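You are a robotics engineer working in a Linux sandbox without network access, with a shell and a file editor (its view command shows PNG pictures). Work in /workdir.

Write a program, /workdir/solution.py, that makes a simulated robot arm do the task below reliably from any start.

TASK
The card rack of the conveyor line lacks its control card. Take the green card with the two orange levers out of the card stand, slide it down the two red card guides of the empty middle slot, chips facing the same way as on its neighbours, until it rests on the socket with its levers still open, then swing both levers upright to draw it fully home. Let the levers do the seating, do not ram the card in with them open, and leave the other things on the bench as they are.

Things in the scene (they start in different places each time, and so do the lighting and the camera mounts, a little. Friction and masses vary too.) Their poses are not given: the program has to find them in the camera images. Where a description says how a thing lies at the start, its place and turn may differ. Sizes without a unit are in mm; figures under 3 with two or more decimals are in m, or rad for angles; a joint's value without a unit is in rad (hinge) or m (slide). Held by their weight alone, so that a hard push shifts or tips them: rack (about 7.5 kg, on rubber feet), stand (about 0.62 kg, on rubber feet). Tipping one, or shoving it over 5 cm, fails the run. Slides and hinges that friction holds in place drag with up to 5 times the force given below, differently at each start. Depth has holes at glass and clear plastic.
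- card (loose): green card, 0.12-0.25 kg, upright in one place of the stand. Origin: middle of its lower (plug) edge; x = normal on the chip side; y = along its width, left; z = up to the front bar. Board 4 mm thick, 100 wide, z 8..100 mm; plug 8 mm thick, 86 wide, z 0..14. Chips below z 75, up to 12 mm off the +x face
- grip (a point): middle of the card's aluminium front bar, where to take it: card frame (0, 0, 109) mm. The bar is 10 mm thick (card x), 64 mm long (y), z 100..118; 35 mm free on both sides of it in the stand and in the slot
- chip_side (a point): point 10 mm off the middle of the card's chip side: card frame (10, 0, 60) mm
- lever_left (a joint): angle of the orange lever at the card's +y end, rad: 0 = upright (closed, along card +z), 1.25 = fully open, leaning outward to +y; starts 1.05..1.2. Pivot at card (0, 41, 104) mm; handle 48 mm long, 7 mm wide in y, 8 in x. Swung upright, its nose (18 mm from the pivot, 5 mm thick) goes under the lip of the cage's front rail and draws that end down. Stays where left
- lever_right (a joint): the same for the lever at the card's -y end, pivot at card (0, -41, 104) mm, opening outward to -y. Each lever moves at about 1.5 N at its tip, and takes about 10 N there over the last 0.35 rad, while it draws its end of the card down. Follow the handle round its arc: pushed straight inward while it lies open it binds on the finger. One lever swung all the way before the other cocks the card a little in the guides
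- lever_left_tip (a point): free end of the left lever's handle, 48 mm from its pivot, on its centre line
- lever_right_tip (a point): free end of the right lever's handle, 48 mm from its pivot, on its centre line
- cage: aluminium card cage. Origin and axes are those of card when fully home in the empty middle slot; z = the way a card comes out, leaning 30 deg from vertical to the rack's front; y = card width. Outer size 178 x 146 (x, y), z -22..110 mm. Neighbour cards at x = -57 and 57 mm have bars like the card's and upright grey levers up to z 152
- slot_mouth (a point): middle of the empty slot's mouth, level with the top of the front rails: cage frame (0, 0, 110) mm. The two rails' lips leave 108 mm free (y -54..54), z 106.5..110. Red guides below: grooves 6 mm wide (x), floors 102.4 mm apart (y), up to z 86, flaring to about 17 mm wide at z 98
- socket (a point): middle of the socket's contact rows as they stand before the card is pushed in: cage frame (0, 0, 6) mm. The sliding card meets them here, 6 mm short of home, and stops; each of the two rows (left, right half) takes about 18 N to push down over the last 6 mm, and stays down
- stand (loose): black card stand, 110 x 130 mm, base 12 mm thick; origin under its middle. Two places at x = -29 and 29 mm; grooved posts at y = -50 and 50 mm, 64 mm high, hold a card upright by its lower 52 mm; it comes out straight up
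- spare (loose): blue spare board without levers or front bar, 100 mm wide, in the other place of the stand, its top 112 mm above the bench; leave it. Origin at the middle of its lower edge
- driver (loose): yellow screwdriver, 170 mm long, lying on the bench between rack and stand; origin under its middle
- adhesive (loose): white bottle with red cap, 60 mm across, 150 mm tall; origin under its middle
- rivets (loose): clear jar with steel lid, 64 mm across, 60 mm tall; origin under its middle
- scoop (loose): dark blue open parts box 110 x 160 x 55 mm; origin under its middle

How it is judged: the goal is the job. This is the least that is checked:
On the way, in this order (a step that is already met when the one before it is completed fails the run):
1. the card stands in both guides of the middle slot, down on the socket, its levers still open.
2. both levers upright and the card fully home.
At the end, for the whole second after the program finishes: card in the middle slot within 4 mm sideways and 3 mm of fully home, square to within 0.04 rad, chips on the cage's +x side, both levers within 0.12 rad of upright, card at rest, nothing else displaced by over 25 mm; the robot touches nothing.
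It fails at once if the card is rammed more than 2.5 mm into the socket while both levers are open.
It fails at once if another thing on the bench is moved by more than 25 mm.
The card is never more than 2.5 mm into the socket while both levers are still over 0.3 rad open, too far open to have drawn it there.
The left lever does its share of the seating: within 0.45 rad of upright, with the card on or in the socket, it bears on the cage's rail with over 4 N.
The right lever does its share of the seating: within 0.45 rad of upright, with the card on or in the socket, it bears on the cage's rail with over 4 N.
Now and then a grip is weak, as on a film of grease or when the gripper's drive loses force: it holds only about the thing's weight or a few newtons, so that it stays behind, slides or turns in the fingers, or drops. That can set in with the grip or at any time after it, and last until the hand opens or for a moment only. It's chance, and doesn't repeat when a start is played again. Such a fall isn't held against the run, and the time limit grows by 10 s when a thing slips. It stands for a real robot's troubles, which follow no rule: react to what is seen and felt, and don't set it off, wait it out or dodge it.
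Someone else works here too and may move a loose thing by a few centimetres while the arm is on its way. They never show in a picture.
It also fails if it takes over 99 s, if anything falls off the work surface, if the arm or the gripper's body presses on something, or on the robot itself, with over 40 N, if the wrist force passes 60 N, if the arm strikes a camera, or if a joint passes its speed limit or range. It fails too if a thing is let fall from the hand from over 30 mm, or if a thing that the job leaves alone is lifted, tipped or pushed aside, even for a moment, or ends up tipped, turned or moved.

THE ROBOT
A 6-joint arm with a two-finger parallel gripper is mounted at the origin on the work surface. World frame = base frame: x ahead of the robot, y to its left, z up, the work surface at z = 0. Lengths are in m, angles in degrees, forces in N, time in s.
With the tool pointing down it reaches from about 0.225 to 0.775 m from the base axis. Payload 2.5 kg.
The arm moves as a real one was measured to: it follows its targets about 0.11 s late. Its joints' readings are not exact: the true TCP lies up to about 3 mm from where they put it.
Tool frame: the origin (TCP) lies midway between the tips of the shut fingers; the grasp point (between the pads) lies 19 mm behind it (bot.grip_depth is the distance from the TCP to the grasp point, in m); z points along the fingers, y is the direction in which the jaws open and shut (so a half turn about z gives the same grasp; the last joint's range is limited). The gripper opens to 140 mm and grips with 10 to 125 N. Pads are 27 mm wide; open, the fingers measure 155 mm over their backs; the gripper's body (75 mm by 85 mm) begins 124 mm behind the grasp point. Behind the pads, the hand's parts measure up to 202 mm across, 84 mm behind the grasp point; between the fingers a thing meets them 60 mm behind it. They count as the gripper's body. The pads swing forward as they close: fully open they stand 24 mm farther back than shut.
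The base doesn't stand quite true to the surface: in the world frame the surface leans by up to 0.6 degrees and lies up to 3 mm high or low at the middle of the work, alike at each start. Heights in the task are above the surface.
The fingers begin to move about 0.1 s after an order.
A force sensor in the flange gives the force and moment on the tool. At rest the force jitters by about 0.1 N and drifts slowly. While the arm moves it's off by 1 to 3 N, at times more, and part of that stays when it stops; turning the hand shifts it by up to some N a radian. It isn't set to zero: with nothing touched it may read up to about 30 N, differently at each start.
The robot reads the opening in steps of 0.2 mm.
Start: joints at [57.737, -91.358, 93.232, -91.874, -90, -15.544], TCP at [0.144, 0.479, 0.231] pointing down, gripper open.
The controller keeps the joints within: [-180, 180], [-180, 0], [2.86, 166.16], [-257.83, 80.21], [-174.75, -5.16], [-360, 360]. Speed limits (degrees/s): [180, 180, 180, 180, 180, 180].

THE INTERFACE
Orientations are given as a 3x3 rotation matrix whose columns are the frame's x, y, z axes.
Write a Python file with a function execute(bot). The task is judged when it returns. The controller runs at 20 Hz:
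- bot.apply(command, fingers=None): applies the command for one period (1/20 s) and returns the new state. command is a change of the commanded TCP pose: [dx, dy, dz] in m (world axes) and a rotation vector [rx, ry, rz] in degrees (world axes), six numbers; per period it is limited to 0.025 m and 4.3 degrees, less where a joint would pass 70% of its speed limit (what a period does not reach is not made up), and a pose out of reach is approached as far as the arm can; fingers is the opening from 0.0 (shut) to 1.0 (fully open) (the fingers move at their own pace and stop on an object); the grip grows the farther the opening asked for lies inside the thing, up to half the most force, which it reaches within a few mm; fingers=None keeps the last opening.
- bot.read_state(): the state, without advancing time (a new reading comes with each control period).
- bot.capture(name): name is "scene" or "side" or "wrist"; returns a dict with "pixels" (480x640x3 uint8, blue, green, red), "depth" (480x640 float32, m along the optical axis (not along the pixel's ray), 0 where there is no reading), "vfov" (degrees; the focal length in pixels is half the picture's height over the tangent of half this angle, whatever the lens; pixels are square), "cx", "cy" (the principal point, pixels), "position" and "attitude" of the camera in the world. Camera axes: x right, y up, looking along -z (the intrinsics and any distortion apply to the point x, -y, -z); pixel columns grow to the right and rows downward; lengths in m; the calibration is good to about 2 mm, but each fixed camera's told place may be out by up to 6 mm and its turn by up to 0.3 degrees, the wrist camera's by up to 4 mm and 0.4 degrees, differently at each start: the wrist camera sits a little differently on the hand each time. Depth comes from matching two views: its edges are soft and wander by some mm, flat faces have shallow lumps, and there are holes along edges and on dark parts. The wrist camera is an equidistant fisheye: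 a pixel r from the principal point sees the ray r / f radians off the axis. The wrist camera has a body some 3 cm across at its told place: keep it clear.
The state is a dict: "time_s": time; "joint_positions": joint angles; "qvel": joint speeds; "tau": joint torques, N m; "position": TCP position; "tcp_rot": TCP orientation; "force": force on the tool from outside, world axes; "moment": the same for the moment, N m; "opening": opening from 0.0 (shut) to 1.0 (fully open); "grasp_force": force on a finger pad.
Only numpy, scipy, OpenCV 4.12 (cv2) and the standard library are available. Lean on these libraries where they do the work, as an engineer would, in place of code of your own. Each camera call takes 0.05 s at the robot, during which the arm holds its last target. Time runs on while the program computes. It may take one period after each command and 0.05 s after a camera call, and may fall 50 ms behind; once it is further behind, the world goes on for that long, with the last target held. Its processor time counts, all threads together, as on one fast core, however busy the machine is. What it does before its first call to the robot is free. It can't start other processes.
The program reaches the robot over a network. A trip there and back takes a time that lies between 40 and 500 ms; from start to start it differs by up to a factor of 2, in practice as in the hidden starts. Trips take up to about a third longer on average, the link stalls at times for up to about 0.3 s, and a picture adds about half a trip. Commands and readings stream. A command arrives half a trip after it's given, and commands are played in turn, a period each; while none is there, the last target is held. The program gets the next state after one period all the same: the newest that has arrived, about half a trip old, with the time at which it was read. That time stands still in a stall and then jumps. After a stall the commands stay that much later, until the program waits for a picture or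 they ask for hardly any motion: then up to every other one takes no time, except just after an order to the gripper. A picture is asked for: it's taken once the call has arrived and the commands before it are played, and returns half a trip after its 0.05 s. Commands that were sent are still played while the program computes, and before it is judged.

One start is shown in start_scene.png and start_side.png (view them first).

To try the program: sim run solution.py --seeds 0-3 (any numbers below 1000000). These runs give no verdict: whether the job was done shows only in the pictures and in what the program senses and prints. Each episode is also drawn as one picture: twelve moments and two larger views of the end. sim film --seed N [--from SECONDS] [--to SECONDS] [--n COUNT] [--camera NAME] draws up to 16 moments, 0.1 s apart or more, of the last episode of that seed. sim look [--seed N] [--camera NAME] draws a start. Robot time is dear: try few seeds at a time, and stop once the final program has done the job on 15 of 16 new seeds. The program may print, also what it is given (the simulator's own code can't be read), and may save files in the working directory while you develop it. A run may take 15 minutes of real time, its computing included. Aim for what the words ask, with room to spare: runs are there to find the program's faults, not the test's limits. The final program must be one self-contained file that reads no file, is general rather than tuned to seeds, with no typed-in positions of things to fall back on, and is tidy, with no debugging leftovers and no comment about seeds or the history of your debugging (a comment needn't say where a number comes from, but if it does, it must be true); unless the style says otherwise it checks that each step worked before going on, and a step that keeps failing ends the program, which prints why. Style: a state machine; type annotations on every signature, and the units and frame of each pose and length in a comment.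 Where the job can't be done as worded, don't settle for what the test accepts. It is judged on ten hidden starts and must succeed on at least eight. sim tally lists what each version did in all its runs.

View /workdir/start_scene.png

View /workdir/start_side.png

```bash
cd /workdir; ls -la; sim --help; sim run --help; sim look --help; sim film --help; python3 -V; nproc; python3 -c "import matplotlib"
```

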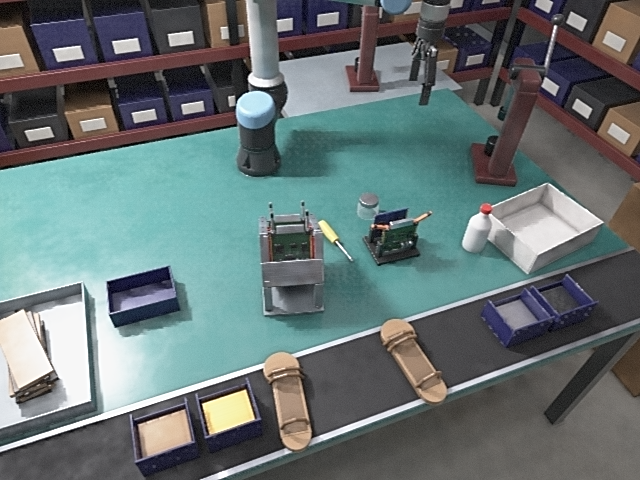

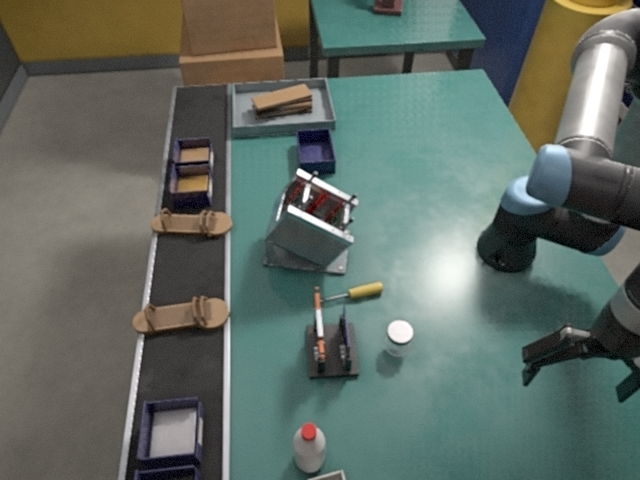

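```text
total 912
drwxr-xr-x  3 agent agent   4096 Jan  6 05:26 .
drwxr-xr-x 23 root  root    4096 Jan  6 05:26 ..
drwxr-xr-x  2 agent agent   4096 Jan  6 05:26 pics
-rw-r--r--  1 agent agent 493931 Jan  1  1970 start_scene.png
-rw-r--r--  1 agent agent 422292 Jan  1  1970 start_side.png
usage: sim [-h] {run,look,film,tally} ...

positional arguments:
  {run,look,film,tally}

options:
  -h, --help            show this help message and exit
usage: sim run [-h] [--seeds SEEDS] [--film] program

positional arguments:
  program

options:
  -h, --help     show this help message and exit
  --seeds SEEDS
  --film
usage: sim look [-h] [--seed SEED] [--camera CAMERA]

options:
  -h, --help       show this help message and exit
  --seed SEED
  --camera CAMERA
usage: sim film [-h] [--seed SEED] [--from START] [--to STOP] [--n N]
                [--camera CAMERA]

options:
  -h, --help       show this help message and exit
  --seed SEED
  --from START
  --to STOP
  --n N
  --camera CAMERA
Python 3.13.15
4
Traceback (most recent call last):
  File "<string>", line 1, in <module>
    import matplotlib
ModuleNotFoundError: No module named 'matplotlib'
```

```bash
cd /workdir; for s in 0 1 2 3 4 5; do sim look --seed $s; done; sim look --seed 0 --camera wrist; ls pics; sim tally
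```

```text
picture: /workdir/pics/look_1.png
picture: /workdir/pics/look_2.png
picture: /workdir/pics/look_3.png
picture: /workdir/pics/look_4.png
picture: /workdir/pics/look_5.png
picture: /workdir/pics/look_6.png
picture: /workdir/pics/look_7.png
look_1.png
look_2.png
look_3.png
look_4.png
look_5.png
look_6.png
look_7.png
no runs yet
```

```bash
cd /workdir; python3 -c "
import cv2,numpy as np
im=[cv2.imread(f'pics/look_{i}.png') for i in range(1,8)]
print([i.shape for i in im])
cv2.imwrite('m.png',np.vstack([np.hstack(im[0:3]),np.hstack(im[3:6])]))"
```

View /workdir/m.png

View /workdir/pics/look_7.png

```text
[(480, 640, 3), (480, 640, 3), (480, 640, 3), (480, 640, 3), (480, 640, 3), (480, 640, 3), (480, 640, 3)]
```

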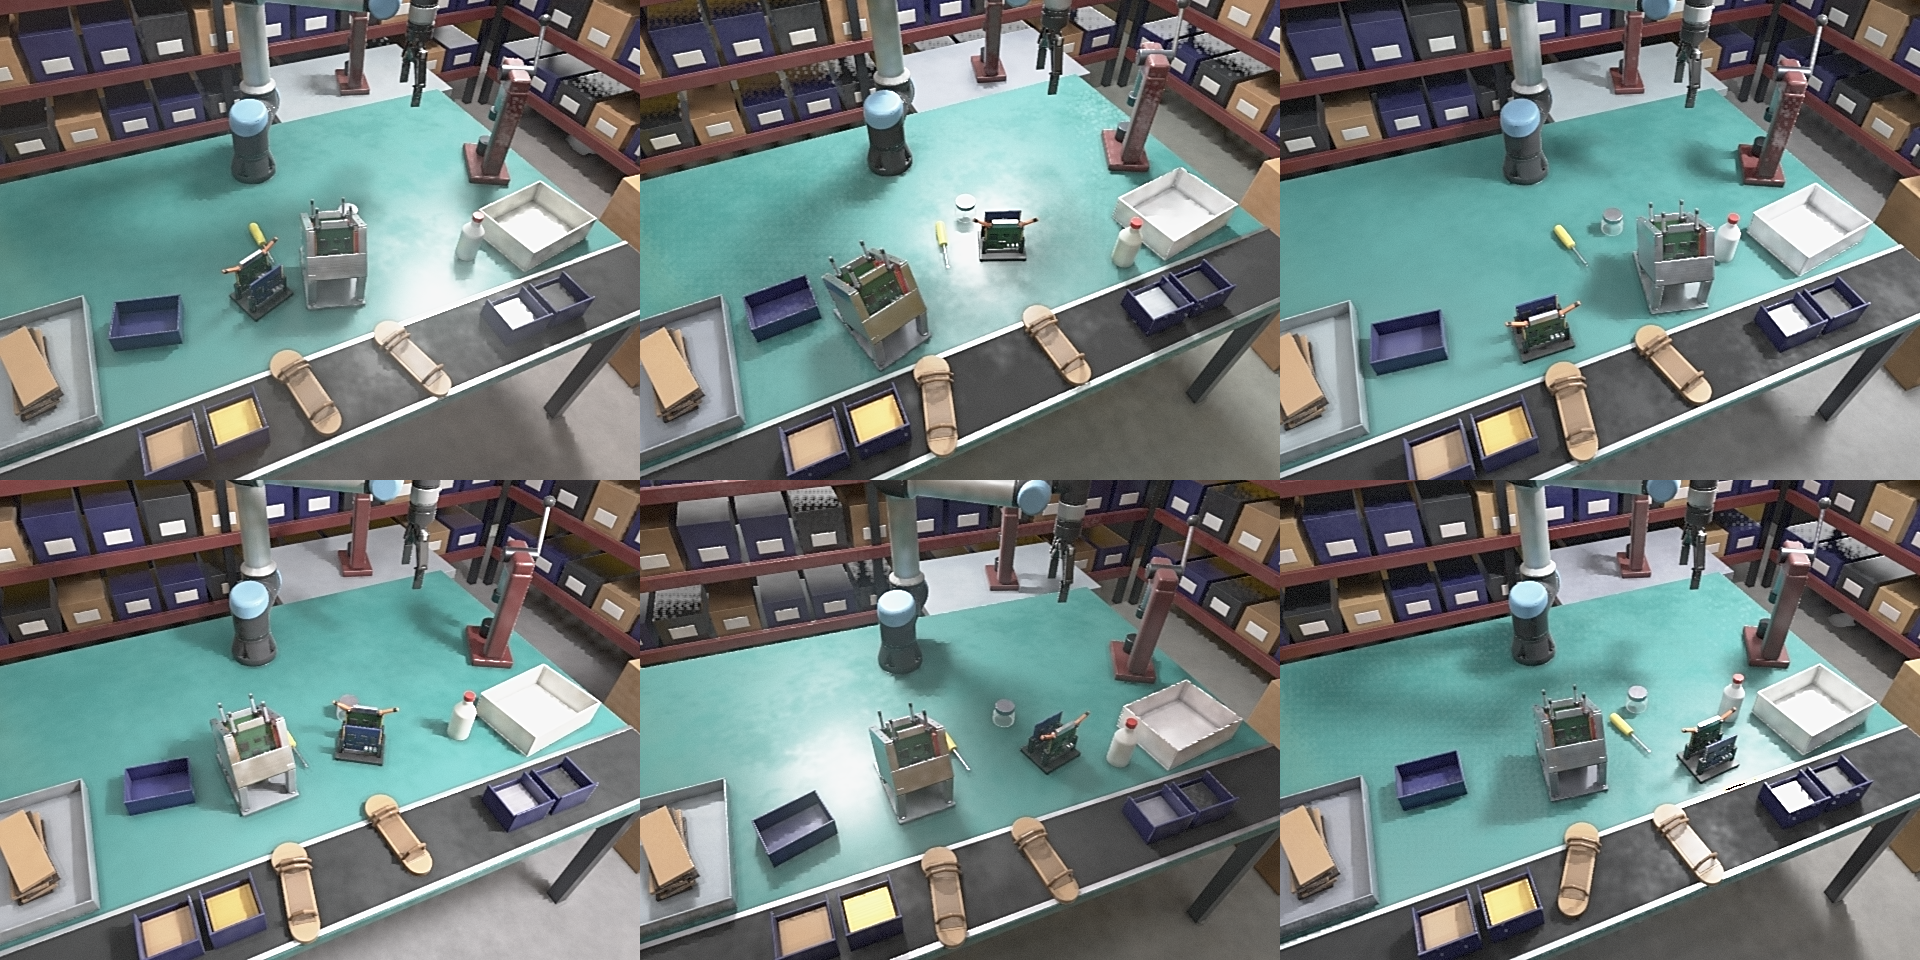

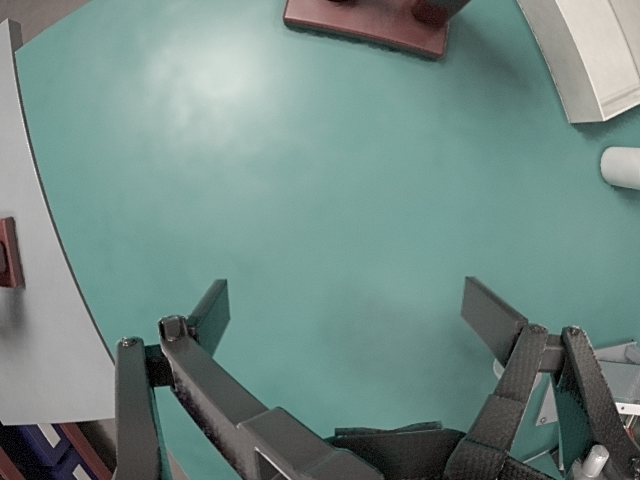

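```bash
cd /workdir; mkdir -p d; cat > e0.py <<'E'
import numpy as np, pickle, time
def execute(bot):
    print([a for a in dir(bot) if not a.startswith('_')], bot.grip_depth)
    s=bot.read_state(); print(s)
    o={'s':s}
    for n in ('scene','side','wrist'):
        o[n]=bot.capture(n); print(n,{k:v for k,v in o[n].items() if k not in('pixels','depth')}, bot.read_state()['time_s'])
    key='%.4f'%o['scene']['position'][0]
    pickle.dump(o,open(f'/workdir/d/start_{key}.pk','wb'))
    print(key)
E
sim run e0.py --seeds 0-3; ls d
```

```text
seed 0: ran (1.91 s)
  peaks (forces smoothed over 0.04 s; joint_speed as a share of its limit): {'wrist_N': 0.02, 'joint_speed': 0.0}
  printed:
    ['PlanningError', 'apply', 'capture', 'grip_depth', 'read_state'] 0.0188
    {'time_s': 0.0, 'joint_positions': array([ 57.73626947, -91.35812043,  93.23237997, -91.87378245,
           -90.00021046, -15.5454909 ]), 'qvel': array([ 0.011855  , -0.01991941, -0.05149068, -0.01037458, -0.05029818,
           -0.00884043]), 'tau': array([ 1.98904479e-01, -2.23905378e+01, -2.37009217e+01, -2.68168955e+00,
            1.32651247e-02,  1.59133852e-02]), 'position': array([0.14383805, 0.4788684 , 0.23119296]), 'tcp_rot': array([[ 2.87665420e-01,  9.57730967e-01, -1.33892417e-06],
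           [ 9.57730967e-01, -2.87665420e-01, -9.00195707e-06],
           [-9.00661524e-06,  1.30722262e-06, -1.00000000e+00]]), 'force': array([  5.10052412,   9.27740401, -15.50610979]), 'moment': array([ 0.2346256 , -0.30111545, -0.10233229]), 'grasp_force': 0.0, 'opening': 0.9995571428571428}
    scene {'vfov': 52.834113429043796, 'cx': 307.0765595296067, 'cy': 242.53998228174814, 'position': array([ 1.28638649, -0.33867232,  1.01712432]), 'attitude': array([[ 0.38428693, -0.6653687 ,  0.64000629],
           [ 0.92321123,  0.27535143, -0.26807204],
           [ 0.0021401 ,  0.69387757,  0.72008981]])} 0.1417
    side {'vfov': 52.36519501189588, 'cx': 316.03590500720554, 'cy': 236.74220880843828, 'position': array([0.58199173, 0.74841745, 0.99865004]), 'attitude': array([[-0.99215345, -0.10035525,  0.07456785],
           [ 0.12471221, -0.7521364 ,  0.64709946],
           [-0.00885463,  0.65132148,  0.75875024]])} 0.3667
    wrist {'vfov': 65.70646984690485, 'cx': 313.33182071962625, 'cy': 243.56323691635768, 'position': array([0.14674572, 0.56044146, 0.45404768]), 'attitude': array([[ 0.95728085,  0.28105426,  0.06798438],
           [-0.28915779,  0.92956867,  0.22866977],
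           [ 0.00107246, -0.23855941,  0.97112731]])} 0.5667
    1.2864
seed 1: ran (1.88 s)
  peaks (forces smoothed over 0.04 s; joint_speed as a share of its limit): {'wrist_N': 0.02, 'joint_speed': 0.0}
  printed:
    ['PlanningError', 'apply', 'capture', 'grip_depth', 'read_state'] 0.0188
    {'time_s': 0.0, 'joint_positions': array([ 57.73695702, -91.35812043,  93.23169242, -91.87378245,
           -90.00021046, -15.5441158 ]), 'qvel': array([-0.02165704,  0.00370424, -0.04434313,  0.00777761,  0.04295537,
            0.03344407]), 'tau': array([  0.20751082, -22.44258027, -23.68127909,  -2.67579568,
             0.05712112,   0.03699656]), 'position': array([0.14383458, 0.47887375, 0.23119886]), 'tcp_rot': array([[ 2.87676913e-01,  9.57727515e-01,  5.06686817e-06],
           [ 9.57727515e-01, -2.87676913e-01,  1.14530278e-06],
           [ 2.55450898e-06,  4.52320189e-06, -1.00000000e+00]]), 'force': array([ 1.23629277, -9.21931057, -4.00857503]), 'moment': array([-0.09683841,  0.03490963, -0.10031621]), 'grasp_force': 0.0, 'opening': 0.9995571428571428}
    scene {'vfov': 52.834113429043796, 'cx': 307.0765595296067, 'cy': 242.53998228174814, 'position': array([ 1.2705353 , -0.31792211,  1.01732098]), 'attitude': array([[ 0.39560444, -0.67839063,  0.61909877],
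           [ 0.91827611,  0.30413994, -0.25351111],
           [-0.0163131 ,  0.66879373,  0.74326902]])} 0.1417
    side {'vfov': 52.36519501189588, 'cx': 316.03590500720554, 'cy': 236.74220880843828, 'position': array([0.5984963 , 0.74582455, 0.99459562]), 'attitude': array([[-0.98563619, -0.13270801,  0.10445037],
           [ 0.16865886, -0.74167087,  0.64921377],
           [-0.00868807,  0.65750507,  0.75340003]])} 0.3333
    wrist {'vfov': 65.70646984690485, 'cx': 313.33182071962625, 'cy': 243.56323691635768, 'position': array([0.14674184, 0.56044302, 0.45405227]), 'attitude': array([[ 0.95728091,  0.28105403,  0.06798444],
           [-0.28915758,  0.92956876,  0.22866966],
           [ 0.00107232, -0.23855932,  0.97112734]])} 0.5417
    1.2705
seed 2: ran (2.07 s)
  peaks (forces smoothed over 0.04 s; joint_speed as a share of its limit): {'wrist_N': 0.02, 'joint_speed': 0.0}
  printed:
    ['PlanningError', 'apply', 'capture', 'grip_depth', 'read_state'] 0.0188
    {'time_s': 0.0, 'joint_positions': array([ 57.73764456, -91.35812043,  93.23237997, -91.87378245,
           -90.00021046, -15.5441158 ]), 'qvel': array([-0.02770032, -0.02655247,  0.02785681,  0.02727942,  0.01947371,
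           -0.04447418]), 'tau': array([ 1.99047052e-01, -2.24775638e+01, -2.37024727e+01, -2.68248073e+00,
            1.68662900e-02, -2.85496978e-02]), 'position': array([0.14382655, 0.47887186, 0.23119296]), 'tcp_rot': array([[ 2.87665420e-01,  9.57730967e-01, -1.33870812e-06],
           [ 9.57730967e-01, -2.87665420e-01, -9.00198920e-06],
           [-9.00658386e-06,  1.30743878e-06, -1.00000000e+00]]), 'force': array([ -0.38605387,  -3.20490441, -13.40669277]), 'moment': array([ 0.10561827,  0.18724912, -0.04692011]), 'grasp_force': 0.0, 'opening': 0.9995571428571428}
    scene {'vfov': 52.834113429043796, 'cx': 307.0765595296067, 'cy': 242.53998228174814, 'position': array([ 1.2589438 , -0.31247236,  1.01129767]), 'attitude': array([[ 0.38686942, -0.67210215,  0.63135628],
           [ 0.92208562,  0.27490695, -0.2723679 ],
           [ 0.00949482,  0.68753536,  0.72608882]])} 0.2417
    side {'vfov': 52.36519501189588, 'cx': 316.03590500720554, 'cy': 236.74220880843828, 'position': array([0.58344395, 0.75678876, 1.002548  ]), 'attitude': array([[-0.99316007, -0.08624356,  0.07870915],
           [ 0.11671593, -0.7519851 ,  0.64876482],
           [ 0.00323632,  0.65351393,  0.75690757]])} 0.4667
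    wrist {'vfov': 65.70646984690485, 'cx': 313.33182071962625, 'cy': 243.56323691635768, 'position': array([0.14674027, 0.56043512, 0.45405999]), 'attitude': array([[ 0.95728092,  0.28105401,  0.06798442],
           [-0.28915755,  0.92956877,  0.22866966],
           [ 0.00107233, -0.23855931,  0.97112734]])} 0.7083
    1.2589
seed 3: ran (1.81 s)
  peaks (forces smoothed over 0.04 s; joint_speed as a share of its limit): {'wrist_N': 0.02, 'joint_speed': 0.0}
  printed:
    ['PlanningError', 'apply', 'capture', 'grip_depth', 'read_state'] 0.0188
    {'time_s': 0.0, 'joint_positions': array([ 57.73695702, -91.35812043,  93.23169242, -91.87378245,
           -89.99952291, -15.5441158 ]), 'qvel': array([-0.03568113,  0.01937469,  0.00234306,  0.03692612, -0.0194639 ,
           -0.03309379]), 'tau': array([ 1.65830082e-01, -2.25363396e+01, -2.37114137e+01, -2.63795545e+00,
            3.55943130e-02, -5.65296275e-03]), 'position': array([0.1438311 , 0.47887595, 0.23119886]), 'tcp_rot': array([[ 2.87676913e-01,  9.57727515e-01, -5.08040775e-06],
           [ 9.57727515e-01, -2.87676913e-01,  7.55098709e-06],
           [ 5.77027209e-06, -7.03789095e-06, -1.00000000e+00]]), 'force': array([4.49296391, 0.2386376 , 0.92098463]), 'moment': array([ 0.00484765, -0.06041747, -0.02770354]), 'grasp_force': 0.0, 'opening': 0.9995571428571428}
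    scene {'vfov': 52.834113429043796, 'cx': 307.0765595296067, 'cy': 242.53998228174814, 'position': array([ 1.27594632, -0.3126775 ,  1.01208932]), 'attitude': array([[ 0.37196225, -0.67030492,  0.64213347],
           [ 0.92822155,  0.27380156, -0.25186796],
           [-0.00698881,  0.68972749,  0.72403532]])} 0.125
    side {'vfov': 52.36519501189588, 'cx': 316.03590500720554, 'cy': 236.74220880843828, 'position': array([0.59945487, 0.75887658, 0.99148732]), 'attitude': array([[-9.87989493e-01, -1.18564625e-01,  9.90918326e-02],
           [ 1.54519111e-01, -7.54847858e-01,  6.37439060e-01],
           [-7.78465625e-04,  6.45094676e-01,  7.64102253e-01]])} 0.3083
    wrist {'vfov': 65.70646984690485, 'cx': 313.33182071962625, 'cy': 243.56323691635768, 'position': array([0.14674457, 0.56044012, 0.45405014]), 'attitude': array([[ 0.95728095,  0.28105393,  0.06798434],
           [-0.28915745,  0.92956877,  0.22866977],
           [ 0.00107242, -0.23855939,  0.97112732]])} 0.4667
    1.2759
4 run
start_1.2589.pk
start_1.2705.pk
start_1.2759.pk
start_1.2864.pk
```

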